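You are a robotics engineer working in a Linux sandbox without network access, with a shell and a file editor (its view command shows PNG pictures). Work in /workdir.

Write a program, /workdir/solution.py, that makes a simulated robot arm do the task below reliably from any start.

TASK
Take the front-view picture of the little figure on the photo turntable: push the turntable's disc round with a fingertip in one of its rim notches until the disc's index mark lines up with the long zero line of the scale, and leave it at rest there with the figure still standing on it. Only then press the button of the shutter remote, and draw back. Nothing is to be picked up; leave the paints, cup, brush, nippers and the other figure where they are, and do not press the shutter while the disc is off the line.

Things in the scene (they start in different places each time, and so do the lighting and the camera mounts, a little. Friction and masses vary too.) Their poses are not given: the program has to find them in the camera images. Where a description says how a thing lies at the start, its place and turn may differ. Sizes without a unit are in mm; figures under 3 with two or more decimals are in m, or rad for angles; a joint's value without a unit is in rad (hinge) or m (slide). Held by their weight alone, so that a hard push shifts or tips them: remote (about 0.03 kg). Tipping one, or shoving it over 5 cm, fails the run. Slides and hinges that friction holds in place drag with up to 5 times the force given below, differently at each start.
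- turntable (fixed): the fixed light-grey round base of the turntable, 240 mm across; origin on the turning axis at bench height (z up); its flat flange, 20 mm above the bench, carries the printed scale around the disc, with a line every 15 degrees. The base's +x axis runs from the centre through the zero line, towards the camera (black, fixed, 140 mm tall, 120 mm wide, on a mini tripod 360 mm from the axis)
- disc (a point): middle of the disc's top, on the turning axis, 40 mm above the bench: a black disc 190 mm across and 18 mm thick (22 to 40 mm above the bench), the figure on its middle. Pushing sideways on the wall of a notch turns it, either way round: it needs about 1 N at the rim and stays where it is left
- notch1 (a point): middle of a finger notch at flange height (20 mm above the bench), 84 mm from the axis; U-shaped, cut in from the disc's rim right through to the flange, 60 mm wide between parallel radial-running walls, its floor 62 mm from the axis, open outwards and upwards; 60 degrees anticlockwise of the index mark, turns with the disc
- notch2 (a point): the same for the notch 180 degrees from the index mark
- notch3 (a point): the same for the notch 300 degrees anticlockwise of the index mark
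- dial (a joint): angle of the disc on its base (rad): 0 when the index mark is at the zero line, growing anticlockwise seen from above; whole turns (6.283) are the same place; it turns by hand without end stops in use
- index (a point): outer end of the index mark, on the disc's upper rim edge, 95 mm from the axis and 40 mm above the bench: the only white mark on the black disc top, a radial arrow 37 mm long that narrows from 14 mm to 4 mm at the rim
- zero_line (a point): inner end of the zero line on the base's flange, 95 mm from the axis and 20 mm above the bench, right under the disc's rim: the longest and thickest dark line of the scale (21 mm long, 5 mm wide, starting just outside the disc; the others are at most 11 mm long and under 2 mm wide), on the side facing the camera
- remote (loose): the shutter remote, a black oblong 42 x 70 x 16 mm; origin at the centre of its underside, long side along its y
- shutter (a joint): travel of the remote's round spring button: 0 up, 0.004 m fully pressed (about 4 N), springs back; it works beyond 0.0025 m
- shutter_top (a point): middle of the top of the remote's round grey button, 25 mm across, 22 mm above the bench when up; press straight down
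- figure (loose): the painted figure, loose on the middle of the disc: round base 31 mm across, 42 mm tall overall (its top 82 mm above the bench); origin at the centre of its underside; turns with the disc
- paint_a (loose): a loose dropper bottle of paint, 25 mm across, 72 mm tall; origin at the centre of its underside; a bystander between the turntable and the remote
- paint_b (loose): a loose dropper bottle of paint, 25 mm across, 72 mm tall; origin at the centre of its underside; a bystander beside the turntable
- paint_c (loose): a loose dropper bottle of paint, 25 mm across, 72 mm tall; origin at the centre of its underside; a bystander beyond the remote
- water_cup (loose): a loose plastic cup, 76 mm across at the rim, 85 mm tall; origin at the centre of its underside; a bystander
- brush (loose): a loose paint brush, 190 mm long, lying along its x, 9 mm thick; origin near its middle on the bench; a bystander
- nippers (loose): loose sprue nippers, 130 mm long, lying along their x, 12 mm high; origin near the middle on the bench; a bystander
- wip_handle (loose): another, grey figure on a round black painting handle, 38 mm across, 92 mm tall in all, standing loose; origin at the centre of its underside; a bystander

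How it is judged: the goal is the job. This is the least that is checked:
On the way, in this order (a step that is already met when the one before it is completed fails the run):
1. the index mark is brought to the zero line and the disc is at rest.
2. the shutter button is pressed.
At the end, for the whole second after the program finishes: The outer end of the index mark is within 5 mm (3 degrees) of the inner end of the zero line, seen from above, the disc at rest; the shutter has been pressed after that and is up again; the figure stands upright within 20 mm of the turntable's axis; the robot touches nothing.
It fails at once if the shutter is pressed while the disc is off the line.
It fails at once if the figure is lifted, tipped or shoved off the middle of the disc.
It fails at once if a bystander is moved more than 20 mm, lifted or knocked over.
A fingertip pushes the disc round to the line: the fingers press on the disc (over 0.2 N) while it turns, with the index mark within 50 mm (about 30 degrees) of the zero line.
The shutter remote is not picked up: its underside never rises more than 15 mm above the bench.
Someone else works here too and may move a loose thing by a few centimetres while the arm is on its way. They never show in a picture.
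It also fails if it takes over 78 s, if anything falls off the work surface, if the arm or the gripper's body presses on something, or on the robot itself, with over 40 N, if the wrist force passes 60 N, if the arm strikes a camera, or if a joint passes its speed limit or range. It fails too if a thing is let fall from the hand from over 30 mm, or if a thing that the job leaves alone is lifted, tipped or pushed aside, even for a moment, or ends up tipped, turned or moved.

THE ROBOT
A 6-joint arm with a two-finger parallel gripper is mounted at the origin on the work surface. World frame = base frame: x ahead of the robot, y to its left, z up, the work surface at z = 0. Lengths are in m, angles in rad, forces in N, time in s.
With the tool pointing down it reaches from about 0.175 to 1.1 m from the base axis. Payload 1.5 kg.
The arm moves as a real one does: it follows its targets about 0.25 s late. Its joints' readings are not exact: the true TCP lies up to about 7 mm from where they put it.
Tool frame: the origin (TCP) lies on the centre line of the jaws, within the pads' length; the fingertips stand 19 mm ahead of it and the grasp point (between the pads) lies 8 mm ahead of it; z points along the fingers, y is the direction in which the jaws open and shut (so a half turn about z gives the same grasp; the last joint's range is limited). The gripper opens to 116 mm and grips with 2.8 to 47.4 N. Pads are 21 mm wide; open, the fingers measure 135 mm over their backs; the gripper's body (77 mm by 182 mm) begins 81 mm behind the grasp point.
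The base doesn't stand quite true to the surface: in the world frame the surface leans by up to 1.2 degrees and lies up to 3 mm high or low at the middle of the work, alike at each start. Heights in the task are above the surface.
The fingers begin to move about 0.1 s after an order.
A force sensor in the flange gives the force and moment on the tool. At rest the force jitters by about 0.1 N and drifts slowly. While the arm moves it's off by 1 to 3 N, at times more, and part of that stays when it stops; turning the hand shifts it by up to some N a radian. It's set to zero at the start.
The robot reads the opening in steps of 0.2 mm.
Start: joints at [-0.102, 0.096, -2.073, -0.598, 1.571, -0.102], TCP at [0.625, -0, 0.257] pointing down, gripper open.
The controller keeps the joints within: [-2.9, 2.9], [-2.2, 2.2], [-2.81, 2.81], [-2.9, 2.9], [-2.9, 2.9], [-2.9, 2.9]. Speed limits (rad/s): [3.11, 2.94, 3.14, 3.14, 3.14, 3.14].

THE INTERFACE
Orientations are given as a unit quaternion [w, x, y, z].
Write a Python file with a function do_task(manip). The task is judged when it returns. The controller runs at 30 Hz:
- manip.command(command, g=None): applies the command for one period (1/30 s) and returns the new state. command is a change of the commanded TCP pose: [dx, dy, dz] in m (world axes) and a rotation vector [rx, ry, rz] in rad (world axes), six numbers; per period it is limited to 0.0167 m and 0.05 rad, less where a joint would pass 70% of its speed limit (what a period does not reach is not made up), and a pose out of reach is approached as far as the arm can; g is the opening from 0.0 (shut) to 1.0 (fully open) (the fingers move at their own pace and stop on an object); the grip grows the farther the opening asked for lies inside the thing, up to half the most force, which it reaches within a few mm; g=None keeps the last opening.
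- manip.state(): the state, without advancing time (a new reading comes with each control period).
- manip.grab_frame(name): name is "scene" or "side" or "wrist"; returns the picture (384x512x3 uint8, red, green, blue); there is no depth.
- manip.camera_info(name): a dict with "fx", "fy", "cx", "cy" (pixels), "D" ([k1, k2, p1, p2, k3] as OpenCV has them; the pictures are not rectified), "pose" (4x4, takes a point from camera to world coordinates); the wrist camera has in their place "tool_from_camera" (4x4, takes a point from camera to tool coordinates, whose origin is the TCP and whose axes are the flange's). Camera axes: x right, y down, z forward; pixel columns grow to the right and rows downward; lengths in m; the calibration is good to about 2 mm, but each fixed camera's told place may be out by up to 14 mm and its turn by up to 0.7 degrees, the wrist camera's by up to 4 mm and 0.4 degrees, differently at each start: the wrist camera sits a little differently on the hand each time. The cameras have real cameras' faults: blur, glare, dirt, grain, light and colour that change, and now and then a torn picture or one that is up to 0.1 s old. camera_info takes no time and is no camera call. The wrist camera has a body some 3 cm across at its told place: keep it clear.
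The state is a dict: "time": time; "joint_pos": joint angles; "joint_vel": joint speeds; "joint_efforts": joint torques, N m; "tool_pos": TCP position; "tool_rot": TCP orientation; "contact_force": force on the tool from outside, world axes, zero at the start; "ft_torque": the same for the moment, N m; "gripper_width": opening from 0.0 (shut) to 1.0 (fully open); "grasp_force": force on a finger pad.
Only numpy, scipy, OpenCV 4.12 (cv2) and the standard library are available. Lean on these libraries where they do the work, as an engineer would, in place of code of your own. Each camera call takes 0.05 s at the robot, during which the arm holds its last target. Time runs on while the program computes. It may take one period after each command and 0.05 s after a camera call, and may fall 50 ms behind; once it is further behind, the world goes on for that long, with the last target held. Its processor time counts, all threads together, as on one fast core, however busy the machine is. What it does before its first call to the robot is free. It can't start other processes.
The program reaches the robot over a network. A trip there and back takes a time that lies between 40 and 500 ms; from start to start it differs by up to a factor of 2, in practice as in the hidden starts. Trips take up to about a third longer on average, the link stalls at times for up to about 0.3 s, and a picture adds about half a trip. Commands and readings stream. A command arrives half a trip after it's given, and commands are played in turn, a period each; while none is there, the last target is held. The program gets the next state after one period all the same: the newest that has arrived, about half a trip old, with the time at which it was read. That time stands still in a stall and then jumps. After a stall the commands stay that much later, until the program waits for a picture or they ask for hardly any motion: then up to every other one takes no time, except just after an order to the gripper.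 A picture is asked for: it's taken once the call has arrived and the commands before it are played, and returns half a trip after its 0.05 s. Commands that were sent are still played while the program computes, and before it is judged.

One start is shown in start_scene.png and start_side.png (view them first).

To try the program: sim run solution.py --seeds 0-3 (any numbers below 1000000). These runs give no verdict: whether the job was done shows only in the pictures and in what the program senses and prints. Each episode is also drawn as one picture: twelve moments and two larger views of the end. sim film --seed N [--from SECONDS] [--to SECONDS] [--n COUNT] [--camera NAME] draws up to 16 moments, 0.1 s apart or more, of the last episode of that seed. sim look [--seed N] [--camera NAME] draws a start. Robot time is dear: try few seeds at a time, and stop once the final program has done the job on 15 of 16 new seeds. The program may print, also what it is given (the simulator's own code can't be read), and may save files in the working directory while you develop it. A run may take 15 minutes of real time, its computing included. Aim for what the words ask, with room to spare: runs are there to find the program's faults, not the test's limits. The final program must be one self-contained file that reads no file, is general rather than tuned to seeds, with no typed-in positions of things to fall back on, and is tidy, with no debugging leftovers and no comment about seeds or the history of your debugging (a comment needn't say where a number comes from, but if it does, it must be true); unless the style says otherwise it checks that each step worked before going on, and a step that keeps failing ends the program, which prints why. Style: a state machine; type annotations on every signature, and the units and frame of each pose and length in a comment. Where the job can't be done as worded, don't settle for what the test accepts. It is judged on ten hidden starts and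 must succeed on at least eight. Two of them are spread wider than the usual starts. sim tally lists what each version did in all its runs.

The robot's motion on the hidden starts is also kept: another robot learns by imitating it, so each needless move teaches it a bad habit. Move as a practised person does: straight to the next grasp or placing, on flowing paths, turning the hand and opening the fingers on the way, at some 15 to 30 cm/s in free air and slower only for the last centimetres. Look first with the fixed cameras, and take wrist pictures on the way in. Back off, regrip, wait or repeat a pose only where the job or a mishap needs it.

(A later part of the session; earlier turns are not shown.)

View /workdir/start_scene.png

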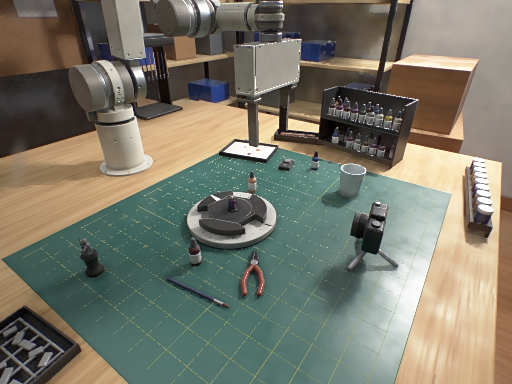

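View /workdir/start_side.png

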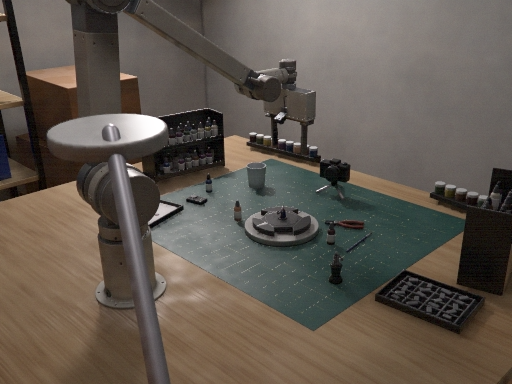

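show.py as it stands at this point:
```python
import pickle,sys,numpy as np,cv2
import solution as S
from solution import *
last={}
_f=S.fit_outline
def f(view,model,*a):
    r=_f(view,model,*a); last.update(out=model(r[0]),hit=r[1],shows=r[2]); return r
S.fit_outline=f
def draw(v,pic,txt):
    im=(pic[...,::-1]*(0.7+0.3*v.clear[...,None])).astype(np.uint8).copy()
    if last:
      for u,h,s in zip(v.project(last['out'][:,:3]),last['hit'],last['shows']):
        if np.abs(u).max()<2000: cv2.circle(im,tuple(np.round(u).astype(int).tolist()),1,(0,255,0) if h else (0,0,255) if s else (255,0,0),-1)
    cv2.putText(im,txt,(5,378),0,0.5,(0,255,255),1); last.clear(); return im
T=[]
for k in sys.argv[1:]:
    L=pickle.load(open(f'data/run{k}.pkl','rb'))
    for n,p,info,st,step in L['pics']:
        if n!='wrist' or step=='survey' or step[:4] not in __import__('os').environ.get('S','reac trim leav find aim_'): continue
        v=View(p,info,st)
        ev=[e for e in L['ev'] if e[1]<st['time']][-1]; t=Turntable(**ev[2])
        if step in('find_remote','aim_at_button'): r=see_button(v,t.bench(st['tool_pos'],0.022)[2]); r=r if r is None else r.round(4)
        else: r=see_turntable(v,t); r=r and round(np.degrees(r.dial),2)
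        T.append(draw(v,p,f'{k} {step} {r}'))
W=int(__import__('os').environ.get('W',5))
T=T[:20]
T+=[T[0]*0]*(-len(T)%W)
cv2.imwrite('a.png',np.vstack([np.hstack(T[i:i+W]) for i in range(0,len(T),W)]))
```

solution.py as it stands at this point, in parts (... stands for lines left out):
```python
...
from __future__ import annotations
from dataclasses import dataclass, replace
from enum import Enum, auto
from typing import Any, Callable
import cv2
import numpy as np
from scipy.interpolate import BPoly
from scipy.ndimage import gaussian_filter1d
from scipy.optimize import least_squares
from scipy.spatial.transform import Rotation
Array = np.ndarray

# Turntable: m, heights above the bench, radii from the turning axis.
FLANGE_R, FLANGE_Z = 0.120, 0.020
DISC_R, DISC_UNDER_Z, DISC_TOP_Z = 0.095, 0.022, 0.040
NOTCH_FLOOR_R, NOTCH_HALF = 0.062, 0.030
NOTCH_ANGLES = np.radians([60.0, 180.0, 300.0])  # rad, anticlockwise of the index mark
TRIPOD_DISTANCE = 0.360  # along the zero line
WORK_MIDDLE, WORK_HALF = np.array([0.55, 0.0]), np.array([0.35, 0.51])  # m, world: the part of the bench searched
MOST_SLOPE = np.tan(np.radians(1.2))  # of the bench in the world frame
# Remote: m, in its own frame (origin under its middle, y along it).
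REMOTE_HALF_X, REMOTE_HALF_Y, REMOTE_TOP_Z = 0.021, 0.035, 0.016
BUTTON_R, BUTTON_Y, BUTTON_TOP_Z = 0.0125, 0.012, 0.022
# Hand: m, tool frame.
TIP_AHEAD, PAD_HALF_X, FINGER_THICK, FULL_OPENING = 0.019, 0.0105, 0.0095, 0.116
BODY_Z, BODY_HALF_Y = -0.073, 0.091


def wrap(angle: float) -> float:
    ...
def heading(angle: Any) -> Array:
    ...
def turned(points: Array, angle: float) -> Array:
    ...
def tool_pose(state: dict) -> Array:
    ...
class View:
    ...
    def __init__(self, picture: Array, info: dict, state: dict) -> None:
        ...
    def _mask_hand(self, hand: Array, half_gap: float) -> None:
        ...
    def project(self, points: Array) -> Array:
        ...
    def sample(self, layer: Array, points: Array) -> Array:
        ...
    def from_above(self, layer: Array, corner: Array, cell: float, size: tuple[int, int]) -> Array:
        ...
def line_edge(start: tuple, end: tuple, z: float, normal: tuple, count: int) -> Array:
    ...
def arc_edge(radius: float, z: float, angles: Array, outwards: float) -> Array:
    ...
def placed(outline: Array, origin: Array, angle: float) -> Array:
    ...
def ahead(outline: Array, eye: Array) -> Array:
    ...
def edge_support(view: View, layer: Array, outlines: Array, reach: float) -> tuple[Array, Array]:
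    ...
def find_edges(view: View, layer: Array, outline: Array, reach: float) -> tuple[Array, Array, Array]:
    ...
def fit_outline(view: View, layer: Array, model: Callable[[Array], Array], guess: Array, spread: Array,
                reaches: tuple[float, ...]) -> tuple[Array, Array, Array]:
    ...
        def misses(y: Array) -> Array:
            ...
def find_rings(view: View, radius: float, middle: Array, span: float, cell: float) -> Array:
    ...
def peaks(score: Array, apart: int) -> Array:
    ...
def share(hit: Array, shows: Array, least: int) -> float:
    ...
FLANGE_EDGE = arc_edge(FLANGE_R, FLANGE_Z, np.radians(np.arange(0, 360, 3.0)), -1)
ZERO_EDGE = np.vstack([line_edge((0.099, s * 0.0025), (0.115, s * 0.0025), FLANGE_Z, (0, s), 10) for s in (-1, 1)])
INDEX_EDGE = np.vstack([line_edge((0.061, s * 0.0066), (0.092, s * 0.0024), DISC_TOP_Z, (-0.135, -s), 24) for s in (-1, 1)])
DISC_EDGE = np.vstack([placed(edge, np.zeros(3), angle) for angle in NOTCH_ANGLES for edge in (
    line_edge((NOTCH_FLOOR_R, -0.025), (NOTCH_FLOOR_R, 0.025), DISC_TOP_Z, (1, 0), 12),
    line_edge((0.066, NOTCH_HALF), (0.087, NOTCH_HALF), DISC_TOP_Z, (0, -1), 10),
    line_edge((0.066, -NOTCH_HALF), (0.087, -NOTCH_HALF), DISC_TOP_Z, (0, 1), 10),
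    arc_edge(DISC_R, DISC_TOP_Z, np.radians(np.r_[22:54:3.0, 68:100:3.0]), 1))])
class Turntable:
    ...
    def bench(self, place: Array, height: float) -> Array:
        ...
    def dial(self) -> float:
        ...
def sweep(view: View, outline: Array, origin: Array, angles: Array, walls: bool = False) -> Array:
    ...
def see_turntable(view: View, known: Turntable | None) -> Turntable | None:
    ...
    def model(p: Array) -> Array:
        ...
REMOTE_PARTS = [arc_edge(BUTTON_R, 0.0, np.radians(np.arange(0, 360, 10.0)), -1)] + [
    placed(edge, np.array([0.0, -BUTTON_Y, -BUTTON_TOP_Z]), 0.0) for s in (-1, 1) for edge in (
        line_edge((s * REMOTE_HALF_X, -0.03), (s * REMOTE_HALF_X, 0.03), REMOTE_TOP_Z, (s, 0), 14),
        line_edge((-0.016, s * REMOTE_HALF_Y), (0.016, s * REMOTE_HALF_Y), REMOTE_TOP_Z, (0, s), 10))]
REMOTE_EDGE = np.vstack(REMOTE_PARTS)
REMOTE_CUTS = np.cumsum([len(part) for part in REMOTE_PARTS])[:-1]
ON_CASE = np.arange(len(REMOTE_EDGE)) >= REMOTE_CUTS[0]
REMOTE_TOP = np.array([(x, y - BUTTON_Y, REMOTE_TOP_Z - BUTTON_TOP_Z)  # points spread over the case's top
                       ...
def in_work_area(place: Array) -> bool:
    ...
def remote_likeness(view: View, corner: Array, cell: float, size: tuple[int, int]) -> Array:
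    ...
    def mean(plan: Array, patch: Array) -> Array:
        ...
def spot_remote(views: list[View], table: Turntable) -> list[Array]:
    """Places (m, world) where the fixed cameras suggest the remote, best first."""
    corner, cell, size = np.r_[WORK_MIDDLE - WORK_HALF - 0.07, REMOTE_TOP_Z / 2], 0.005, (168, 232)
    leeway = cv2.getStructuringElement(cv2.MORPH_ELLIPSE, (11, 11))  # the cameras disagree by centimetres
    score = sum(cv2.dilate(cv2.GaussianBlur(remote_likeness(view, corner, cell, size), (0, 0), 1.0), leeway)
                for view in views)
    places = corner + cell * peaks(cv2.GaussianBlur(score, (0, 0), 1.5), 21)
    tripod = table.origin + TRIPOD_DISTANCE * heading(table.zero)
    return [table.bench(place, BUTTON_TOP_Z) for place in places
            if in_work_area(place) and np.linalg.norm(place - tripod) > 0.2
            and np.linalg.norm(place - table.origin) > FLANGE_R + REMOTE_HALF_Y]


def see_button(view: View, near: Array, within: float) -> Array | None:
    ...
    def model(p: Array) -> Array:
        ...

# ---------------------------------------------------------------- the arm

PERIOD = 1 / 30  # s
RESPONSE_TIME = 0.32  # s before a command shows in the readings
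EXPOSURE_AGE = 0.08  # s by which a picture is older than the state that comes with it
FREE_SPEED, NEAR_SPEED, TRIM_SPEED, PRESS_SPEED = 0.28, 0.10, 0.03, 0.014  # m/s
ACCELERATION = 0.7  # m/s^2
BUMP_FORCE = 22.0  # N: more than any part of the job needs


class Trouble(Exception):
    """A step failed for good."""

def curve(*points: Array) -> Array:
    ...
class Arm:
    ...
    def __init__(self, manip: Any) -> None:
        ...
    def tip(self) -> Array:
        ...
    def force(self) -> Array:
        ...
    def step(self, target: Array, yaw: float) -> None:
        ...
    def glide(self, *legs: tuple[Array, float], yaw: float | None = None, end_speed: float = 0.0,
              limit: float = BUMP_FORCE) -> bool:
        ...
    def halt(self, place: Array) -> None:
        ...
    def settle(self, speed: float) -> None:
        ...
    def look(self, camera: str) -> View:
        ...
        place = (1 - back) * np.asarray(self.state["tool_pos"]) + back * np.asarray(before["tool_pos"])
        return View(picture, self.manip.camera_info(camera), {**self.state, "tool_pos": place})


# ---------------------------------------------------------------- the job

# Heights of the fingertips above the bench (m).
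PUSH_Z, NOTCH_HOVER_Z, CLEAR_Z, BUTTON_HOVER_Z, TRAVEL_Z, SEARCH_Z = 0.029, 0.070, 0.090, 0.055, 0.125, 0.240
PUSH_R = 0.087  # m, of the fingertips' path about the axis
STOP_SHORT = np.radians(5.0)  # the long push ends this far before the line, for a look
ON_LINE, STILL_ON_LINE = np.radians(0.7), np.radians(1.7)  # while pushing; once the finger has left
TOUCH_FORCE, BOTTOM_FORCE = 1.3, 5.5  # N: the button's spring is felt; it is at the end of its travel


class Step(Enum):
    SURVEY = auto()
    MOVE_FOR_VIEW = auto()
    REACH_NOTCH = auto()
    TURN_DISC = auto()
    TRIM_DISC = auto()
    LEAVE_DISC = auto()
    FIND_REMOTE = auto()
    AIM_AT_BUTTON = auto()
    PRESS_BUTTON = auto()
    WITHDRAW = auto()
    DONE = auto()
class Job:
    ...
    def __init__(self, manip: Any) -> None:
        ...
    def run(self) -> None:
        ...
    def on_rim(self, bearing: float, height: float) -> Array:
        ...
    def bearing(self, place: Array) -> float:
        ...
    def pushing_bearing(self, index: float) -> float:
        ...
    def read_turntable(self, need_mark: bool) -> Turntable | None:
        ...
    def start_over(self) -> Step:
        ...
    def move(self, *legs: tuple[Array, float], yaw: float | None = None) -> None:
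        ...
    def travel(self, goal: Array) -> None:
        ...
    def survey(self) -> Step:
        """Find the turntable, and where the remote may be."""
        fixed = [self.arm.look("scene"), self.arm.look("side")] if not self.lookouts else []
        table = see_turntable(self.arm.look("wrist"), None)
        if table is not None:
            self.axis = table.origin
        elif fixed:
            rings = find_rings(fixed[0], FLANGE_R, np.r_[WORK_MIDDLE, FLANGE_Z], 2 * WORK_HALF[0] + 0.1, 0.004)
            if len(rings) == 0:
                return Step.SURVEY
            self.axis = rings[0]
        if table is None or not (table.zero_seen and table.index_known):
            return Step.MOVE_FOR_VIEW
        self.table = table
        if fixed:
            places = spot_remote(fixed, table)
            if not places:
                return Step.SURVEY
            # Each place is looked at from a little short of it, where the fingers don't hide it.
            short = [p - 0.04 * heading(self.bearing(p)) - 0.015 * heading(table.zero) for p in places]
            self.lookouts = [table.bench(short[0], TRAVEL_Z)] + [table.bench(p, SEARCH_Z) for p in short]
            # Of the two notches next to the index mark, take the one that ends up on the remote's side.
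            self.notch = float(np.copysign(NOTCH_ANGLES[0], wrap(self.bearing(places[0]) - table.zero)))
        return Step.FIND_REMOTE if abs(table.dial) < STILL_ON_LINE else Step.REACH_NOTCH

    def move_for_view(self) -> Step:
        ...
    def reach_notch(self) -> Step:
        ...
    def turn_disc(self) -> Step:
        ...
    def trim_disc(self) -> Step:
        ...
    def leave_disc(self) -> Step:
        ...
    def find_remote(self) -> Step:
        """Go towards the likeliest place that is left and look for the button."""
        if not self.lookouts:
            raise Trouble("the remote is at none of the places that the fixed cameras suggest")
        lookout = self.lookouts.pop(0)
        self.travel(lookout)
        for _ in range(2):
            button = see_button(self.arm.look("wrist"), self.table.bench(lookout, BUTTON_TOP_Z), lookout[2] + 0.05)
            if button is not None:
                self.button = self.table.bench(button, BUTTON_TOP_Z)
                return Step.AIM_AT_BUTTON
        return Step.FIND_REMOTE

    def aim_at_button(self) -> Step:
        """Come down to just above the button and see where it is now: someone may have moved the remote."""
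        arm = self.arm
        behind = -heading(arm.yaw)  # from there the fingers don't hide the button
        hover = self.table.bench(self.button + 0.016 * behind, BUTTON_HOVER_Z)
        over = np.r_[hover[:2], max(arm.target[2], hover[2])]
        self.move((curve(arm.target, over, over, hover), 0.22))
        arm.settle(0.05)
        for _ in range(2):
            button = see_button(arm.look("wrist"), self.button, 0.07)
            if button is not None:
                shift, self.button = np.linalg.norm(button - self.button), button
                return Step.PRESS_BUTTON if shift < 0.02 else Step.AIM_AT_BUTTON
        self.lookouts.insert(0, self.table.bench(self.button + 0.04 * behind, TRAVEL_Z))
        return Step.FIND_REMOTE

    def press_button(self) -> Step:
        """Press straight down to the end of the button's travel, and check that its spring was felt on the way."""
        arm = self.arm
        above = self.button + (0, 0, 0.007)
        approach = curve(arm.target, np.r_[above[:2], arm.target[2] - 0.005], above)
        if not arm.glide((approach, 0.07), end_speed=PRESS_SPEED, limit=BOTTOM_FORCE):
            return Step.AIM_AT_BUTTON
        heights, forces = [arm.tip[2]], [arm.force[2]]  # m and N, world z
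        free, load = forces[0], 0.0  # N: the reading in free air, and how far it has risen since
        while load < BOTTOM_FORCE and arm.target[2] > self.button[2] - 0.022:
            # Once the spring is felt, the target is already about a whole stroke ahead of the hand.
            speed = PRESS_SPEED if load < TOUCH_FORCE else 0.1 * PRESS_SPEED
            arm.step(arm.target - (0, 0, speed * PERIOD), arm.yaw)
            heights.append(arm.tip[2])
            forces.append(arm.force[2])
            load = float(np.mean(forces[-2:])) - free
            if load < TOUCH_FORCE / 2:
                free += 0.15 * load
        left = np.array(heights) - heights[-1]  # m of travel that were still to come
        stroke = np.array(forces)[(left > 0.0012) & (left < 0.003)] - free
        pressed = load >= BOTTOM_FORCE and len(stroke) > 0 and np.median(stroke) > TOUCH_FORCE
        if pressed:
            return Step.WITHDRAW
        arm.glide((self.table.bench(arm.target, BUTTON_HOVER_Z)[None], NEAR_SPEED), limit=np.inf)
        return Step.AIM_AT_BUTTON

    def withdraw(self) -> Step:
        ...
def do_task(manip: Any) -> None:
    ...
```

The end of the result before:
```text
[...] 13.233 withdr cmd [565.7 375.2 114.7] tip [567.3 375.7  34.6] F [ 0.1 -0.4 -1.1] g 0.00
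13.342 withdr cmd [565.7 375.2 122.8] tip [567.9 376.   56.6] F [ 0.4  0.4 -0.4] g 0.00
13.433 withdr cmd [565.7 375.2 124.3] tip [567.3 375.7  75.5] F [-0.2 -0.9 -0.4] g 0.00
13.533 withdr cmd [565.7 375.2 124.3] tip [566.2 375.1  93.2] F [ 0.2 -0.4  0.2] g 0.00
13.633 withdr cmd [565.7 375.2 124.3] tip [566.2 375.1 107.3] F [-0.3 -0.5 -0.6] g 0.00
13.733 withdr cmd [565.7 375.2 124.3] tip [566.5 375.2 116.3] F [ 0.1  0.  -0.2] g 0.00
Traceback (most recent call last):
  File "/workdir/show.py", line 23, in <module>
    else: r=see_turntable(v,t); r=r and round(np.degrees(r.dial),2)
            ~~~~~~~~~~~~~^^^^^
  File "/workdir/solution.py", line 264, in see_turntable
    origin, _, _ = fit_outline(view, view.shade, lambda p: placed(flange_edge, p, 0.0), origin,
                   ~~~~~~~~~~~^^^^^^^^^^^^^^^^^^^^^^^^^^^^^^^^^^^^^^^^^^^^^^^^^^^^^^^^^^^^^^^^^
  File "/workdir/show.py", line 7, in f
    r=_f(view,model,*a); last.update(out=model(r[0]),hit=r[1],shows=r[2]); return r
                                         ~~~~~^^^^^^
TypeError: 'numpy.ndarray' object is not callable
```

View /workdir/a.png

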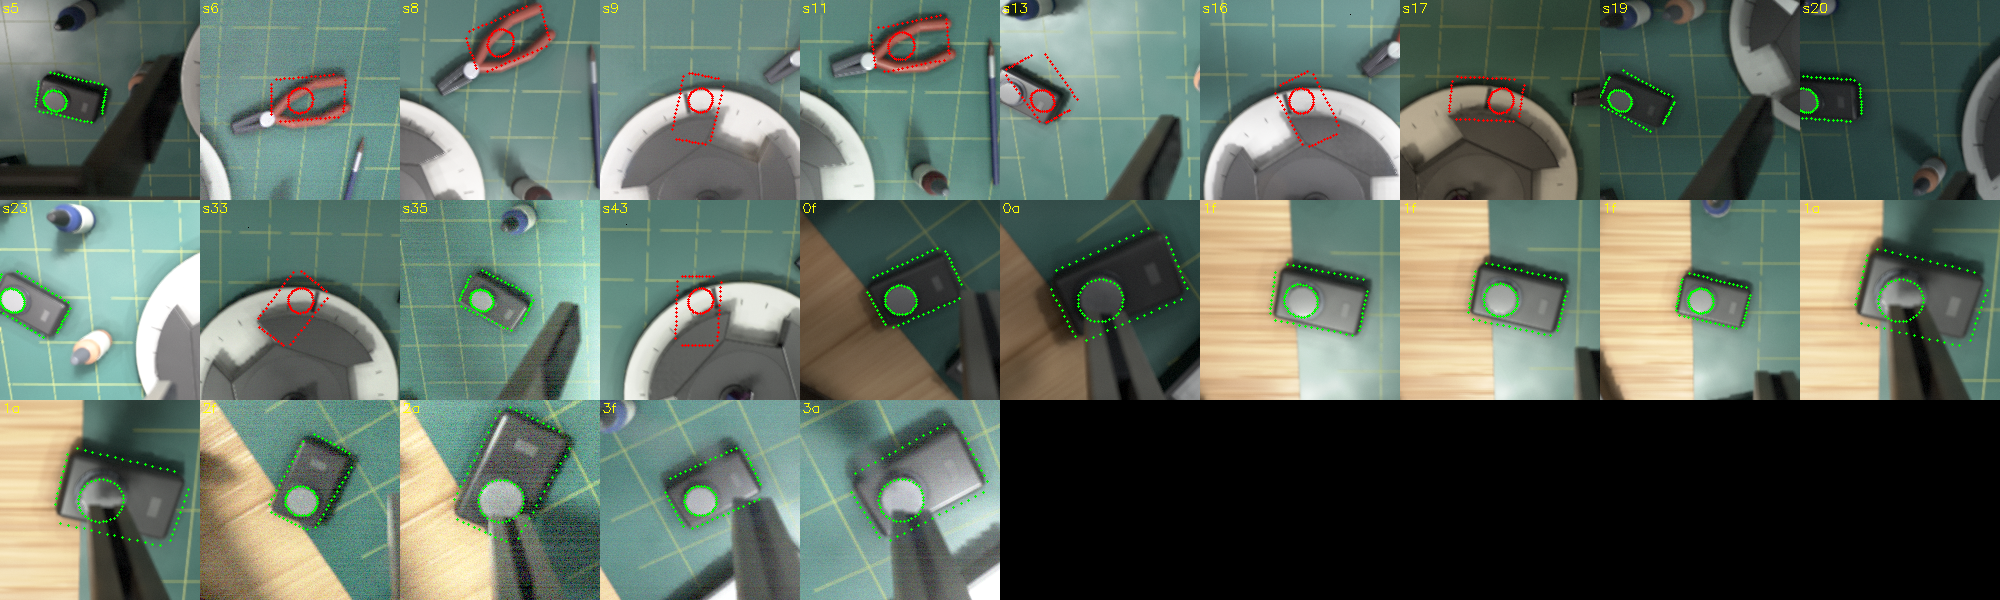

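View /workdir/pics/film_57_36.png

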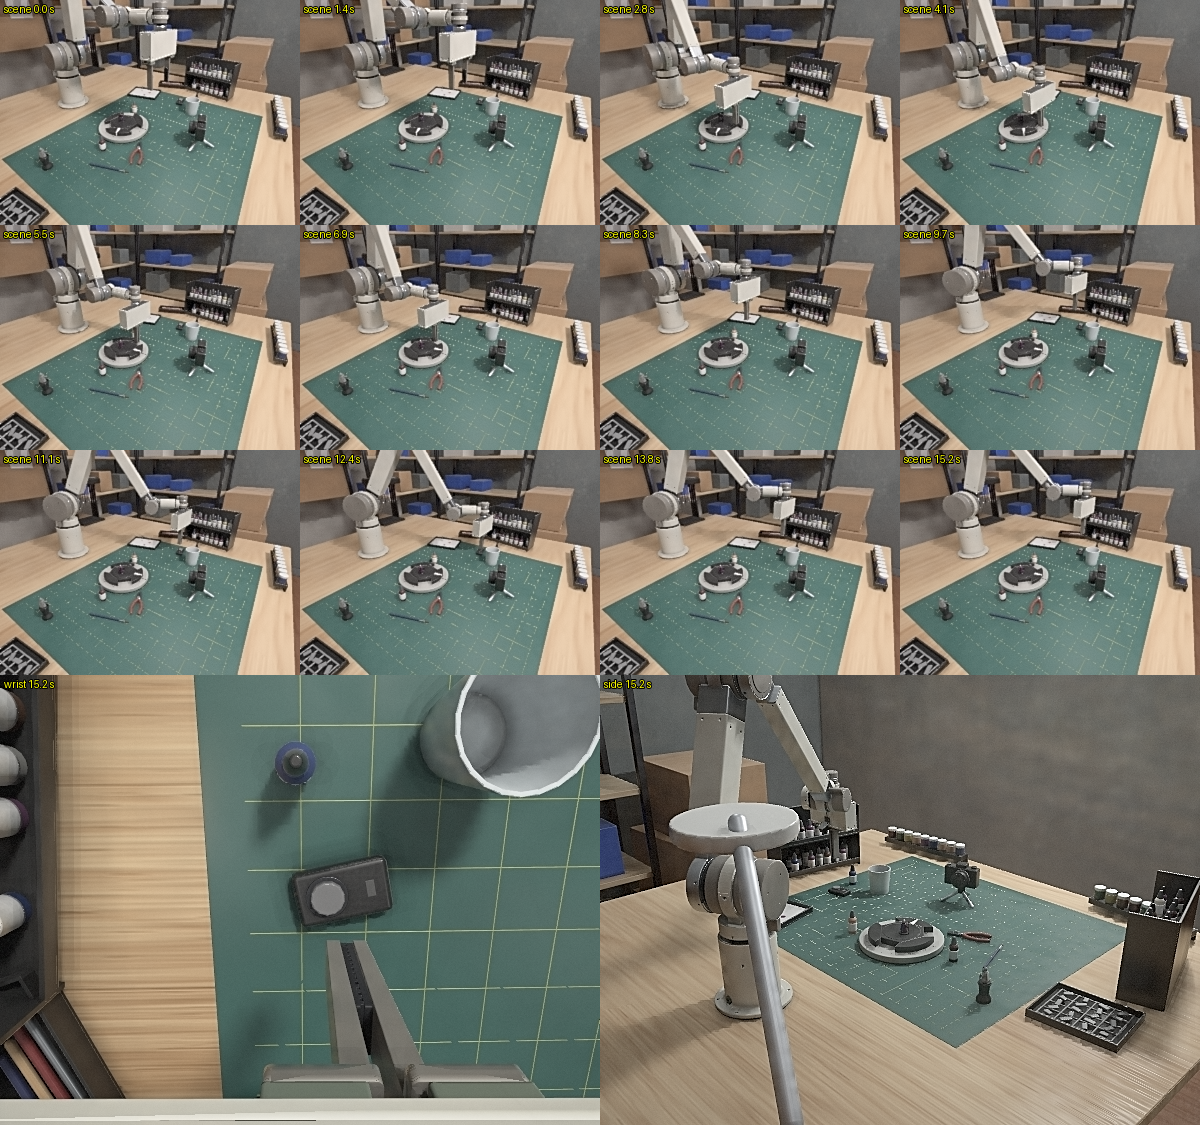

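```bash
cd /workdir; python3 - <<'E'
import re
s=open('solution.py').read()
def rep(a,b):
    global s
    assert s.count(a)==1,a
    s=s.replace(a,b)
s=re.sub(r"        DBG.append.*\n","",s); rep("DBG=[]\n","\n")
a=s.index("        heights, forces = "); b=s.index("        arm.glide((self.table.bench(arm.target, BUTTON_HOVER_Z)")
s=s[:a]+'''        trace = [(arm.tip[2], arm.force[2])]  # m and N, world z
        load = 0.0  # N by which the force has risen
        while load < BOTTOM_FORCE and arm.target[2] > self.button[2] - 0.022:
            # Once the spring is felt, the target is already about a whole stroke ahead of the hand.
            speed = PRESS_SPEED if load < TOUCH_FORCE else 0.12 * PRESS_SPEED
            arm.step(arm.target - (0, 0, speed * PERIOD), arm.yaw)
            trace.append((arm.tip[2], arm.force[2]))
            free = force_above(trace, BUTTON_TRAVEL + 0.0005, BUTTON_TRAVEL + 0.005)
            load = (trace[-1][1] + trace[-2][1]) / 2 - free
            if load >= BOTTOM_FORCE and force_above(trace, 0.3 * BUTTON_TRAVEL, 0.75 * BUTTON_TRAVEL) > free + TOUCH_FORCE:
                return Step.WITHDRAW
'''+s[b:]
rep('''class Step(Enum):''','''def force_above(trace: list[tuple[float, float]], low: float, high: float) -> float:
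    """Median force (N) from `low` to `high` m above the end of a descent of (height (m), force (N)) readings."""
    forces = [force for height, force in trace if low < height - trace[-1][0] < high]
    return float(np.median(forces)) if forces else trace[0][1]


class Step(Enum):''')
rep("BUTTON_R, BUTTON_Y, BUTTON_TOP_Z = 0.0125, 0.012, 0.022","BUTTON_R, BUTTON_Y, BUTTON_TOP_Z, BUTTON_TRAVEL = 0.0125, 0.012, 0.022, 0.004")
rep("""        table = see_turntable(self.arm.look("wrist"), None)
        if table is not None:
""","""        for _ in range(2):
            table = see_turntable(self.arm.look("wrist"), None)
            whole = table is not None and table.zero_seen and table.index_known
            if whole:
                break
        if table is not None:
""")
rep("        if table is None or not (table.zero_seen and table.index_known):","        if not whole:")
rep("= 0.029, 0.070","= 0.030, 0.070")
rep("ACCELERATION = 0.7","ACCELERATION = 0.9")
rep("np.array([0.35, 0.51])","np.array([0.35, 0.52])")
rep("(168, 232)","(168, 236)")
open('solution.py','w').write(s)
E
sed -i 's/def f(view,model,\*a)/def f(view,layer,model,*a)/; s/_f(view,model/_f(view,layer,model/; s/see_button(v,t.bench(st\[.tool_pos.\],0.022)\[2\])/see_button(v,t.bench(st["tool_pos"],0.022),0.17)/' show.py; cat solution.py; awk 'length>120{print FILENAME": "FNR": "length}' solution.py
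```

```text
"""Turn the photo turntable's disc to its zero line with a fingertip, then press the shutter remote.

Lengths are in m, angles in rad, forces in N. "World" is the robot's base frame. The hand points down
throughout, so its pose is the place of the fingertips and a yaw (the world heading of the tool's x axis).
"""
from __future__ import annotations

from dataclasses import dataclass, replace
from enum import Enum, auto
from typing import Any, Callable

import cv2
import numpy as np
from scipy.interpolate import BPoly
from scipy.ndimage import gaussian_filter1d
from scipy.optimize import least_squares
from scipy.spatial.transform import Rotation

Array = np.ndarray

# Turntable: m, heights above the bench, radii from the turning axis.
FLANGE_R, FLANGE_Z = 0.120, 0.020
DISC_R, DISC_UNDER_Z, DISC_TOP_Z = 0.095, 0.022, 0.040
NOTCH_FLOOR_R, NOTCH_HALF = 0.062, 0.030
NOTCH_ANGLES = np.radians([60.0, 180.0, 300.0])  # rad, anticlockwise of the index mark
TRIPOD_DISTANCE = 0.360  # along the zero line
WORK_MIDDLE, WORK_HALF = np.array([0.55, 0.0]), np.array([0.35, 0.52])  # m, world: the part of the bench searched
MOST_SLOPE = np.tan(np.radians(1.2))  # of the bench in the world frame
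# Remote: m, in its own frame (origin under its middle, y along it).
REMOTE_HALF_X, REMOTE_HALF_Y, REMOTE_TOP_Z = 0.021, 0.035, 0.016
BUTTON_R, BUTTON_Y, BUTTON_TOP_Z, BUTTON_TRAVEL = 0.0125, 0.012, 0.022, 0.004
# Hand: m, tool frame.
TIP_AHEAD, PAD_HALF_X, FINGER_THICK, FULL_OPENING = 0.019, 0.0105, 0.0095, 0.116
BODY_Z, BODY_HALF_Y = -0.073, 0.091


def wrap(angle: float) -> float:
    """The same angle (rad) within half a turn of zero."""
    return float((angle + np.pi) % (2 * np.pi) - np.pi)


def heading(angle: Any) -> Array:
    """Level unit vector(s) at `angle` (rad) anticlockwise of x."""
    return np.stack([np.cos(angle), np.sin(angle), np.zeros_like(angle)], axis=-1)


def turned(points: Array, angle: float) -> Array:
    """Points or directions (N x 3) turned by `angle` (rad) about z."""
    c, s = np.cos(angle), np.sin(angle)
    return points @ np.array([[c, s, 0.0], [-s, c, 0.0], [0.0, 0.0, 1.0]])


def tool_pose(state: dict) -> Array:
    """World-from-tool transform (4 x 4, m) of a state."""
    pose = np.eye(4)
    pose[:3, :3] = Rotation.from_quat(np.roll(state["tool_rot"], -1)).as_matrix()
    pose[:3, 3] = state["tool_pos"]
    return pose


class View:
    """An undistorted picture together with the place it was taken from."""

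    def __init__(self, picture: Array, info: dict, state: dict) -> None:
        matrix = np.array([[info["fx"], 0, info["cx"]], [0, info["fy"], info["cy"]], [0, 0, 1.0]])
        if np.any(info["D"]):
            picture = cv2.undistort(picture, matrix, np.asarray(info["D"], float))
        red, green, blue = cv2.split(cv2.GaussianBlur(picture.astype(np.float32), (0, 0), 0.7))
        self.shade = np.sqrt(0.6 * red + 0.2 * green + 0.2 * blue)  # high on light grey and white things
        self.redness = np.log((red + 8) / (green + 8))
        self.matness = np.log(green + 8) - self.redness  # high on the green mat, low on black things
        self.clear = np.zeros(picture.shape[:2], np.float32)  # 1 where the scene shows
        self.clear[3:-3, 3:-3] = 1.0
        hand = tool_pose(state)
        on_wrist = "tool_from_camera" in info
        pose = hand @ info["tool_from_camera"] if on_wrist else np.asarray(info["pose"])
        self.eye = pose[:3, 3]  # m, world
        self.projection = matrix @ np.linalg.inv(pose)[:3]
        if on_wrist:
            self._mask_hand(hand, state["gripper_width"] * FULL_OPENING / 2)

    def _mask_hand(self, hand: Array, half_gap: float) -> None:
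        """Blank the fingers and the body; `hand` is world-from-tool, `half_gap` in m."""
        slack = 0.003  # m, for the error of the camera's mount
        solids = [[(x, y, z) for x in (-0.07, PAD_HALF_X + slack) for y in (-BODY_HALF_Y, BODY_HALF_Y)
                   for z in (BODY_Z, BODY_Z - 0.02)]]
        for side in (-1, 1):
            solids.append([(x, side * y, z) for x in (-PAD_HALF_X - slack, PAD_HALF_X + slack)
                           for z, thick in ((TIP_AHEAD + slack, FINGER_THICK), (BODY_Z, 2 * FINGER_THICK))
                           for y in (half_gap - slack, half_gap + thick + slack)])
        for corners in solids:
            pixels = self.project(np.array(corners) @ hand[:3, :3].T + hand[:3, 3])
            cv2.fillConvexPoly(self.clear, cv2.convexHull(pixels.astype(np.int32)), 0.0)

    def project(self, points: Array) -> Array:
        """Pixels of points (... x 3, m, world)."""
        rays = points @ self.projection[:, :3].T + self.projection[:, 3]
        return rays[..., :2] / np.maximum(rays[..., 2:], 1e-3)

    def sample(self, layer: Array, points: Array) -> Array:
        """Values of a layer of this picture at points (M x N x 3, m, world)."""
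        return cv2.remap(layer, self.project(points).astype(np.float32), None, cv2.INTER_LINEAR)

    def from_above(self, layer: Array, corner: Array, cell: float, size: tuple[int, int]) -> Array:
        """A layer laid on the level plane through `corner` (m, world): columns along x, rows along y, `cell` m each."""
        grid = np.array([[cell, 0, corner[0]], [0, cell, corner[1]], [0, 0, corner[2]], [0, 0, 1]])
        return cv2.warpPerspective(layer, self.projection @ grid, size, flags=cv2.INTER_LINEAR | cv2.WARP_INVERSE_MAP)


# An outline is an N x 6 array: points (m) on edges, then their unit normals, which point to the lighter side.

def line_edge(start: tuple, end: tuple, z: float, normal: tuple, count: int) -> Array:
    """Outline of a straight level edge from `start` to `end` (x, y in m) at height `z` (m)."""
    points = np.linspace((*start, z), (*end, z), count)
    return np.hstack([points, np.tile(np.array([*normal, 0.0]) / np.hypot(*normal), (count, 1))])


def arc_edge(radius: float, z: float, angles: Array, outwards: float) -> Array:
    """Outline of an arc about the origin (m, rad); `outwards` is 1 if it is lighter outside, else -1."""
    return np.hstack([radius * heading(angles) + (0, 0, z), outwards * heading(angles)])


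def placed(outline: Array, origin: Array, angle: float) -> Array:
    """An outline turned by `angle` (rad) about z and moved to `origin` (m)."""
    return np.hstack([turned(outline[:, :3], angle) + origin, turned(outline[:, 3:], angle)])


def ahead(outline: Array, eye: Array) -> Array:
    """How far (m) `eye` (m, the outline's frame) lies along each point's normal."""
    return np.sum((eye - outline[..., :3]) * outline[..., 3:], axis=-1)


def edge_support(view: View, layer: Array, outlines: Array, reach: float) -> tuple[Array, Array]:
    """For outlines (M x N x 6, world): the layer's step (-1..1) across +-`reach` m at each point, and if it shows."""
    light, dark = (outlines[..., :3] + sign * reach * outlines[..., 3:] for sign in (1, -1))
    step = view.sample(layer, light) - view.sample(layer, dark)
    shows = view.sample(view.clear, light) * view.sample(view.clear, dark) > 0.99
    return shows * step / (np.abs(step) + 1.0), shows


def find_edges(view: View, layer: Array, outline: Array, reach: float) -> tuple[Array, Array, Array]:
    """Search +-`reach` m along an outline's normals (world): the edges' pixels, which were found, which could show."""
    offsets = np.linspace(-reach, reach, 2 * int(reach / 0.0004) + 1)
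    points = outline[:, None, :3] + offsets[None, :, None] * outline[:, None, 3:]
    shows = view.sample(view.clear, points).min(axis=1) > 0.99
    pitch = offsets[1] - offsets[0]
    slope = gaussian_filter1d(view.sample(layer, points), 1.2, axis=1, order=1, mode="nearest") * 0.001 / pitch
    best = np.argmax(slope * (1 - 0.3 * (offsets / reach) ** 2), axis=1).clip(1, len(offsets) - 2)
    before, peak, after = (slope[np.arange(len(best)), best + k] for k in (-1, 0, 1))
    offset = offsets[best] + pitch * np.clip(0.5 * (before - after) / np.minimum(before - 2 * peak + after, -1e-6), -1, 1)
    found = shows & (peak > 0.15) & (np.abs(offset) < reach - 2 * pitch)
    return view.project(outline[:, :3] + offset[:, None] * outline[:, 3:]), found, shows


def fit_outline(view: View, layer: Array, model: Callable[[Array], Array], guess: Array, spread: Array,
                reaches: tuple[float, ...]) -> tuple[Array, Array, Array]:
    """Fit `model` (parameters -> world outline) to a layer's edges, searching ever narrower `reaches` (m).

    `spread` is how far each parameter may be off `guess`. Returns the parameters, which points lie on an
    edge and which could show.
    """
    x = np.zeros(len(guess) + 1)  # parameters in units of spread, then the pixels by which light areas bloom
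    for reach in reaches:
        outline = model(guess + spread * x[:-1])
        pixels, found, shows = find_edges(view, layer, outline, reach)
        here = view.project(outline[:, :3])
        along = view.project(outline[:, :3] + 0.001 * np.cross(outline[:, 3:], (0, 0, 1.0))) - here
        across = along[:, ::-1] * (1, -1) / np.linalg.norm(along, axis=1, keepdims=True)
        across *= np.sign(np.sum(across * (view.project(outline[:, :3] + 0.001 * outline[:, 3:]) - here), axis=1))[:, None]

        def misses(y: Array) -> Array:
            """Pixels from each model point to its edge."""
            return np.sum((view.project(model(guess + spread * y[:-1])[:, :3]) - pixels) * across, axis=1) + 0.5 * y[-1]

        # The model is close to linear within one search.
        start, miss = x, misses(x)
        jacobian = np.stack([(misses(x + 1e-3 * e) - miss) / 1e-3 for e in np.eye(len(x))], axis=1)
        rows = np.vstack([jacobian[found], np.eye(len(x))])
        x = least_squares(lambda y: rows @ (y - start) + np.r_[miss[found], start], start, lambda y: rows.copy(),
                          loss="cauchy", f_scale=reach / 0.004, max_nfev=12).x
    return guess + spread * x[:-1], found & (np.abs(misses(x)) < 1.2), shows


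def find_rings(view: View, radius: float, middle: Array, span: float, cell: float) -> Array:
    """Centres (N x 3, m, world) of light discs of `radius`, best first, in a level square of `span` about `middle`.

    `middle` is in m, world; `radius`, `span` and the grid's `cell` are in m.
    """
    size = int(span / cell)
    corner = middle - (span / 2, span / 2, 0)
    plan = view.from_above(view.shade, corner, cell, (size, size))
    clear = cv2.erode(view.from_above(view.clear, corner, cell, (size, size)), np.ones((3, 3)))
    slopes = [cv2.Sobel(plan, cv2.CV_32F, dx, 1 - dx) / 8 for dx in (1, 0)]
    weight = clear / (np.hypot(*slopes) + 0.3)
    half = int(radius / cell) + 3
    y, x = np.mgrid[-half:half + 1, -half:half + 1] * cell
    distance = np.hypot(x, y) + 1e-9
    ring = np.exp(-0.5 * ((distance - radius) / cell) ** 2) / distance
    votes = sum(cv2.filter2D(slope * weight, -1, -ring * offset, borderType=cv2.BORDER_CONSTANT)
                for slope, offset in zip(slopes, (x, y)))
    return corner + cell * peaks(votes, half)


def peaks(score: Array, apart: int) -> Array:
    """Local maxima of a map as rows of (column, row, 0), best first."""
    rows, columns = np.nonzero((score == cv2.dilate(score, np.ones((apart, apart)))) & (score > 0.25 * score.max()))
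    return np.stack([columns, rows, 0 * rows], axis=1)[np.argsort(-score[rows, columns])]


def share(hit: Array, shows: Array, least: int) -> float:
    """Share of the visible points that lie on an edge; 0 if fewer than `least` show."""
    return float(hit.sum() / shows.sum()) if shows.sum() >= least else 0.0


# ---------------------------------------------------------------- the turntable

FLANGE_EDGE = arc_edge(FLANGE_R, FLANGE_Z, np.radians(np.arange(0, 360, 3.0)), -1)
ZERO_EDGE = np.vstack([line_edge((0.099, s * 0.0025), (0.115, s * 0.0025), FLANGE_Z, (0, s), 10) for s in (-1, 1)])
INDEX_EDGE = np.vstack([line_edge((0.061, s * 0.0066), (0.092, s * 0.0024), DISC_TOP_Z, (-0.135, -s), 24) for s in (-1, 1)])
DISC_EDGE = np.vstack([placed(edge, np.zeros(3), angle) for angle in NOTCH_ANGLES for edge in (
    line_edge((NOTCH_FLOOR_R, -0.025), (NOTCH_FLOOR_R, 0.025), DISC_TOP_Z, (1, 0), 12),
    line_edge((0.066, NOTCH_HALF), (0.087, NOTCH_HALF), DISC_TOP_Z, (0, -1), 10),
    line_edge((0.066, -NOTCH_HALF), (0.087, -NOTCH_HALF), DISC_TOP_Z, (0, 1), 10),
    arc_edge(DISC_R, DISC_TOP_Z, np.radians(np.r_[22:54:3.0, 68:100:3.0]), 1))])


@dataclass(frozen=True)
class Turntable:
    origin: Array  # m, world: the axis at bench height
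    zero: float  # rad, world heading of the zero line
    index: float  # rad, world heading of the index mark
    slope: Array  # rise of the bench per m along world x and y
    zero_seen: bool
    index_known: bool  # the mark was seen, or can only be in the one place that was hidden

    def bench(self, place: Array, height: float) -> Array:
        """The point `height` (m) above the bench at `place` (m, world)."""
        return np.array([*place[:2], self.origin[2] + (place[:2] - self.origin[:2]) @ self.slope + height])

    @property
    def dial(self) -> float:
        """Angle of the index mark anticlockwise of the zero line (rad)."""
        return wrap(self.index - self.zero)


def sweep(view: View, outline: Array, origin: Array, angles: Array, walls: bool = False) -> Array:
    """How well an outline at `origin` (m, world) fits at each of `angles` (rad); 0 where the picture doesn't tell."""
    outlines = np.stack([placed(outline, origin, angle) for angle in angles])
    support, shows = edge_support(view, 0.5 * view.shade, outlines, 0.0015)
    if walls:
        shows &= ahead(outlines, view.eye) < 0
    return np.mean(shows * (support - 0.15), axis=1)


def see_turntable(view: View, known: Turntable | None) -> Turntable | None:
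    """The turntable in a wrist picture, or None. What the picture doesn't show is taken from `known`, if given."""
    if known is None:
        origins = find_rings(view, FLANGE_R, np.r_[view.eye[:2], FLANGE_Z], 0.8, 0.003) - (0, 0, FLANGE_Z)
        if len(origins) == 0:
            return None
    origin = origins[0] if known is None else known.origin
    # Where the camera sees the base's side, the flange's edge is a double one, so that part is left out.
    flange_edge = FLANGE_EDGE[ahead(placed(FLANGE_EDGE, origin, 0.0), view.eye) > -0.05]
    origin, _, _ = fit_outline(view, view.shade, lambda p: placed(flange_edge, p, 0.0), origin,
                               np.array([0.01, 0.01, 0.004]), (0.010, 0.004))
    if known is None:
        zeros = indices = np.radians(np.arange(0, 360, 1.0))
    else:
        zeros = known.zero + np.radians(np.arange(-4, 4.1, 0.5))
        indices = known.index + np.radians(np.arange(-15, 15.1, 0.5))
    zero = zeros[np.argmax(sweep(view, ZERO_EDGE, origin, zeros))]
    # A wall of the disc that faces the camera merges with its shadow, so such walls are left out.
    index = indices[np.argmax(3 * sweep(view, DISC_EDGE, origin, indices, walls=True)
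                              + sweep(view, INDEX_EDGE, origin, indices))]
< truncated lines 275-459 >
....target) / 0.006) + 1
        for target in np.linspace(self.target, place, count + 1)[1:]:
            self.step(target, self.yaw)

    def settle(self, speed: float) -> None:
        """Let the hand catch up with its target until it moves at less than `speed` (m/s)."""
        for _ in range(40):
            before, then = self.tip, self.state["time"]
            self.step(self.target, self.yaw)
            caught_up = self.state["time"] > self.moved_at + RESPONSE_TIME
            if caught_up and np.linalg.norm(self.tip - before) < speed * (self.state["time"] - then):
                return

    def look(self, camera: str) -> View:
        """A picture, with the hand where it was at the exposure."""
        before = self.state
        picture = self.manip.grab_frame(camera)
        self.state = self.manip.state()
        back = min(EXPOSURE_AGE / max(self.state["time"] - before["time"], 1e-3), 1.0)
        place = (1 - back) * np.asarray(self.state["tool_pos"]) + back * np.asarray(before["tool_pos"])
        return View(picture, self.manip.camera_info(camera), {**self.state, "tool_pos": place})


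# ---------------------------------------------------------------- the job

# Heights of the fingertips above the bench (m).
PUSH_Z, NOTCH_HOVER_Z, CLEAR_Z, BUTTON_HOVER_Z, TRAVEL_Z, SEARCH_Z = 0.030, 0.070, 0.090, 0.055, 0.125, 0.240
PUSH_R = 0.087  # m, of the fingertips' path about the axis
STOP_SHORT = np.radians(5.0)  # the long push ends this far before the line, for a look
ON_LINE, STILL_ON_LINE = np.radians(0.7), np.radians(1.7)  # while pushing; once the finger has left
TOUCH_FORCE, BOTTOM_FORCE = 1.3, 5.5  # N: the button's spring is felt; it is at the end of its travel


def force_above(trace: list[tuple[float, float]], low: float, high: float) -> float:
    """Median force (N) from `low` to `high` m above the end of a descent of (height (m), force (N)) readings."""
    forces = [force for height, force in trace if low < height - trace[-1][0] < high]
    return float(np.median(forces)) if forces else trace[0][1]


class Step(Enum):
    SURVEY = auto()
    MOVE_FOR_VIEW = auto()
    REACH_NOTCH = auto()
    TURN_DISC = auto()
    TRIM_DISC = auto()
    LEAVE_DISC = auto()
    FIND_REMOTE = auto()
    AIM_AT_BUTTON = auto()
    PRESS_BUTTON = auto()
    WITHDRAW = auto()
    DONE = auto()


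class Job:
    """The state machine: each step's method does its part, checks it and names the next step."""

    def __init__(self, manip: Any) -> None:
        self.arm = Arm(manip)
        self.visits = dict.fromkeys(Step, 0)
        self.table: Turntable | None = None
        self.axis = np.zeros(3)  # m, world: roughly where the turntable is
        self.lookouts: list[Array] = []  # m, world: fingertip places to look for the remote from, best first
        self.button = np.zeros(3)  # m, world: middle of its top
        self.notch = 0.0  # rad: the notch in use, anticlockwise of the index mark
        self.way = 0.0  # 1 while pushing anticlockwise, -1 clockwise

    def run(self) -> None:
        steps = {  # method, most visits, what is wrong if that is not enough
            Step.SURVEY: (self.survey, 6, "the turntable or the remote can't be made out"),
            Step.MOVE_FOR_VIEW: (self.move_for_view, 5, "no place gives a good view of the turntable"),
            Step.REACH_NOTCH: (self.reach_notch, 5, "the disc does not come to the line"),
            Step.TURN_DISC: (self.turn_disc, 4, "the disc does not come to the line"),
            Step.TRIM_DISC: (self.trim_disc, 16, "the disc does not follow the finger"),
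            Step.LEAVE_DISC: (self.leave_disc, 4, "the disc does not stay on the line"),
            Step.FIND_REMOTE: (self.find_remote, 9, "the remote can't be found"),
            Step.AIM_AT_BUTTON: (self.aim_at_button, 6, "the button can't be made out from close by"),
            Step.PRESS_BUTTON: (self.press_button, 3, "the button's spring is not felt"),
            Step.WITHDRAW: (self.withdraw, 2, "the hand does not come clear")}
        step = Step.SURVEY
        while step is not Step.DONE:
            method, most, reason = steps[step]
            self.visits[step] += 1
            if self.visits[step] > most:
                raise Trouble(f"{reason} ({step.name} was tried {most} times)")
            step = method()

    # -- helpers

    def on_rim(self, bearing: float, height: float) -> Array:
        """Point (m, world) on the fingertips' circle at world `bearing` (rad), `height` (m) above the bench."""
        return self.table.bench(self.table.origin + PUSH_R * heading(bearing), height)

    def bearing(self, place: Array) -> float:
        """World bearing (rad) of `place` (m, world) from the turning axis."""
        x, y, _ = place - self.table.origin
        return float(np.arctan2(y, x))

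    def pushing_bearing(self, index: float) -> float:
        """World bearing (rad) of fingertips that touch the notch's wall when the mark's heading is `index` (rad)."""
        askew = index + self.notch - self.arm.yaw
        half_width = PAD_HALF_X * abs(np.sin(askew)) + FINGER_THICK * abs(np.cos(askew))
        return index + self.notch + self.way * float(np.arcsin((NOTCH_HALF - half_width) / PUSH_R))

    def read_turntable(self, need_mark: bool) -> Turntable | None:
        """The turntable as the wrist camera sees it now; None if three pictures fail to show it."""
        for _ in range(3):
            seen = see_turntable(self.arm.look("wrist"), self.table)
            if seen is not None and (seen.index_known or not need_mark):
                return seen
        return None

    def start_over(self) -> Step:
        """Give up on this notch: the other one puts the camera in a different place."""
        self.notch = -self.notch
        return Step.MOVE_FOR_VIEW

    def move(self, *legs: tuple[Array, float], yaw: float | None = None) -> None:
        """Arm.glide through free air: legs of (points (m, world), speed (m/s)), turning to `yaw` (rad, world)."""
        if not self.arm.glide(*legs, yaw=yaw):
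            raise Trouble("the hand ran into something")

    def travel(self, goal: Array) -> None:
        """Go to `goal` (m, world), which is above everything loose, rising before moving sideways."""
        arm = self.arm
        if self.table is not None and arm.target[2] < self.table.bench(arm.target, BUTTON_HOVER_Z - 0.010)[2]:
            arm.glide((self.table.bench(arm.target, NOTCH_HOVER_Z)[None], FREE_SPEED), limit=np.inf)
        over = np.r_[arm.target[:2], max(arm.target[2], goal[2])]
        self.move((curve(arm.target, over, over, over, goal), FREE_SPEED))

    # -- steps

    def survey(self) -> Step:
        """Find the turntable, and where the remote may be."""
        fixed = [self.arm.look("scene"), self.arm.look("side")] if not self.lookouts else []
        for _ in range(2):
            table = see_turntable(self.arm.look("wrist"), None)
            whole = table is not None and table.zero_seen and table.index_known
            if whole:
                break
        if table is not None:
            self.axis = table.origin
        elif fixed:
            rings = find_rings(fixed[0], FLANGE_R, np.r_[WORK_MIDDLE, FLANGE_Z], 2 * WORK_HALF[0] + 0.1, 0.004)
            if len(rings) == 0:
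                return Step.SURVEY
            self.axis = rings[0]
        if not whole:
            return Step.MOVE_FOR_VIEW
        self.table = table
        if fixed:
            places = spot_remote(fixed, table)
            if not places:
                return Step.SURVEY
            # Each place is looked at from a little short of it, where the fingers don't hide it.
            short = [p - 0.04 * heading(self.bearing(p)) - 0.015 * heading(table.zero) for p in places]
            self.lookouts = [table.bench(short[0], TRAVEL_Z)] + [table.bench(p, SEARCH_Z) for p in short]
            # Of the two notches next to the index mark, take the one that ends up on the remote's side.
            self.notch = float(np.copysign(NOTCH_ANGLES[0], wrap(self.bearing(places[0]) - table.zero)))
        return Step.FIND_REMOTE if abs(table.dial) < STILL_ON_LINE else Step.REACH_NOTCH

    def move_for_view(self) -> Step:
        """Go high above the turntable, to a new place each time."""
        aside = 0.04 * heading(self.arm.yaw + 2.4 * self.visits[Step.MOVE_FOR_VIEW])
        self.travel(np.r_[(self.axis + aside)[:2], SEARCH_Z])
        self.arm.settle(0.03)
        return Step.SURVEY

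    def reach_notch(self) -> Step:
        """Bring the shut fingers over the notch, turned so that the camera will see the zero line, and look again."""
        arm = self.arm
        hover = self.on_rim(self.table.index + self.notch, NOTCH_HOVER_Z)
        over = np.r_[hover[:2], min(arm.target[2], hover[2] + 0.06)]
        self.move((curve(arm.target, over, hover), FREE_SPEED), yaw=self.table.zero - self.notch / 4)
        arm.settle(0.06)
        seen = self.read_turntable(need_mark=False)
        if seen is None:
            return self.start_over()
        self.table = seen
        return Step.TURN_DISC

    def turn_disc(self) -> Step:
        """Dip into the notch and push the disc round until just short of the line."""
        table = self.table
        self.way = -float(np.sign(table.dial))
        goal = table.index - table.dial - self.way * STOP_SHORT
        entry = table.index + self.notch
        bearings = np.linspace(entry + self.way * 0.1, self.pushing_bearing(goal), 120)
        arc = np.array([self.on_rim(bearing, PUSH_Z) for bearing in bearings])
        floor = self.on_rim(entry, PUSH_Z)
        dip = curve(self.arm.target, floor + (0, 0, 0.02), floor, floor, floor, arc[0])
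        if not self.arm.glide((dip, NEAR_SPEED), (arc, NEAR_SPEED)):
            return self.start_over()
        self.table = replace(table, index=goal)
        return Step.TRIM_DISC

    def trim_disc(self) -> Step:
        """Read how far the index mark is from the line and push it that much further."""
        arm = self.arm
        arm.settle(0.012)
        table = self.read_turntable(need_mark=True)
        if table is None:
            return self.start_over()
        self.table = table
        if table.dial * self.way > -ON_LINE:
            return Step.LEAVE_DISC
        turn = self.pushing_bearing(table.index - table.dial) - self.pushing_bearing(table.index)
        arc = np.array([turned(arm.target - table.origin, a) + table.origin for a in np.linspace(0, turn, 20)])
        if not arm.glide((arc, TRIM_SPEED)):
            return self.start_over()
        self.table = replace(table, index=table.zero)
        # After a long push the finger is surely at the wall; in a correction it may not be yet.
        return Step.TRIM_DISC if self.visits[Step.LEAVE_DISC] else Step.LEAVE_DISC

    def leave_disc(self) -> Step:
        """Ease off the wall, rise out of the notch and check that the disc rests on the line."""
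        arm = self.arm
        arm.settle(0.008)
        back = turned(arm.target - self.table.origin, -self.way * 0.08) + self.table.origin
        self.move((curve(arm.target, back, self.table.bench(back, CLEAR_Z)), 0.18))
        seen = self.read_turntable(need_mark=True)
        if seen is None:
            return self.start_over()
        self.table = replace(seen, origin=self.table.origin)  # the hand was moving: only the angles are exact
        return Step.FIND_REMOTE if abs(seen.dial) < STILL_ON_LINE else Step.REACH_NOTCH

    def find_remote(self) -> Step:
        """Go towards the likeliest place that is left and look for the button."""
        if not self.lookouts:
            raise Trouble("the remote is at none of the places that the fixed cameras suggest")
        lookout = self.lookouts.pop(0)
        self.travel(lookout)
        for _ in range(2):
            button = see_button(self.arm.look("wrist"), self.table.bench(lookout, BUTTON_TOP_Z), lookout[2] + 0.05)
            if button is not None:
                self.button = self.table.bench(button, BUTTON_TOP_Z)
                return Step.AIM_AT_BUTTON
        return Step.FIND_REMOTE

    def aim_at_button(self) -> Step:
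        """Come down to just above the button and see where it is now: someone may have moved the remote."""
        arm = self.arm
        behind = -heading(arm.yaw)  # from there the fingers don't hide the button
        hover = self.table.bench(self.button + 0.016 * behind, BUTTON_HOVER_Z)
        over = np.r_[hover[:2], max(arm.target[2], hover[2])]
        self.move((curve(arm.target, over, over, hover), 0.22))
        arm.settle(0.05)
        for _ in range(2):
            button = see_button(arm.look("wrist"), self.button, 0.07)
            if button is not None:
                shift, self.button = np.linalg.norm(button - self.button), button
                return Step.PRESS_BUTTON if shift < 0.02 else Step.AIM_AT_BUTTON
        self.lookouts.insert(0, self.table.bench(self.button + 0.04 * behind, TRAVEL_Z))
        return Step.FIND_REMOTE

    def press_button(self) -> Step:
        """Press straight down to the end of the button's travel, and check that its spring was felt on the way."""
        arm = self.arm
        above = self.button + (0, 0, 0.007)
        approach = curve(arm.target, np.r_[above[:2], arm.target[2] - 0.005], above)
        if not arm.glide((approach, 0.07), end_speed=PRESS_SPEED, limit=BOTTOM_FORCE):
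            return Step.AIM_AT_BUTTON
        trace = [(arm.tip[2], arm.force[2])]  # m and N, world z
        load = 0.0  # N by which the force has risen
        while load < BOTTOM_FORCE and arm.target[2] > self.button[2] - 0.022:
            # Once the spring is felt, the target is already about a whole stroke ahead of the hand.
            speed = PRESS_SPEED if load < TOUCH_FORCE else 0.12 * PRESS_SPEED
            arm.step(arm.target - (0, 0, speed * PERIOD), arm.yaw)
            trace.append((arm.tip[2], arm.force[2]))
            free = force_above(trace, BUTTON_TRAVEL + 0.0005, BUTTON_TRAVEL + 0.005)
            load = (trace[-1][1] + trace[-2][1]) / 2 - free
            if load >= BOTTOM_FORCE and force_above(trace, 0.3 * BUTTON_TRAVEL, 0.75 * BUTTON_TRAVEL) > free + TOUCH_FORCE:
                return Step.WITHDRAW
        arm.glide((self.table.bench(arm.target, BUTTON_HOVER_Z)[None], NEAR_SPEED), limit=np.inf)
        return Step.AIM_AT_BUTTON

    def withdraw(self) -> Step:
        """Let the button up and draw back."""
        arm = self.arm
        arm.glide((self.table.bench(arm.target, TRAVEL_Z)[None], FREE_SPEED), limit=np.inf)
        arm.settle(0.15)
        return Step.DONE if arm.tip[2] > self.button[2] + 0.04 else Step.WITHDRAW


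def do_task(manip: Any) -> None:
    try:
        Job(manip).run()
    except Trouble as trouble:
        print(f"Stopped: {trouble}.")
solution.py: 150: 122
solution.py: 169: 123
solution.py: 219: 124
solution.py: 361: 121
solution.py: 379: 121
solution.py: 435: 123
solution.py: 729: 123
```

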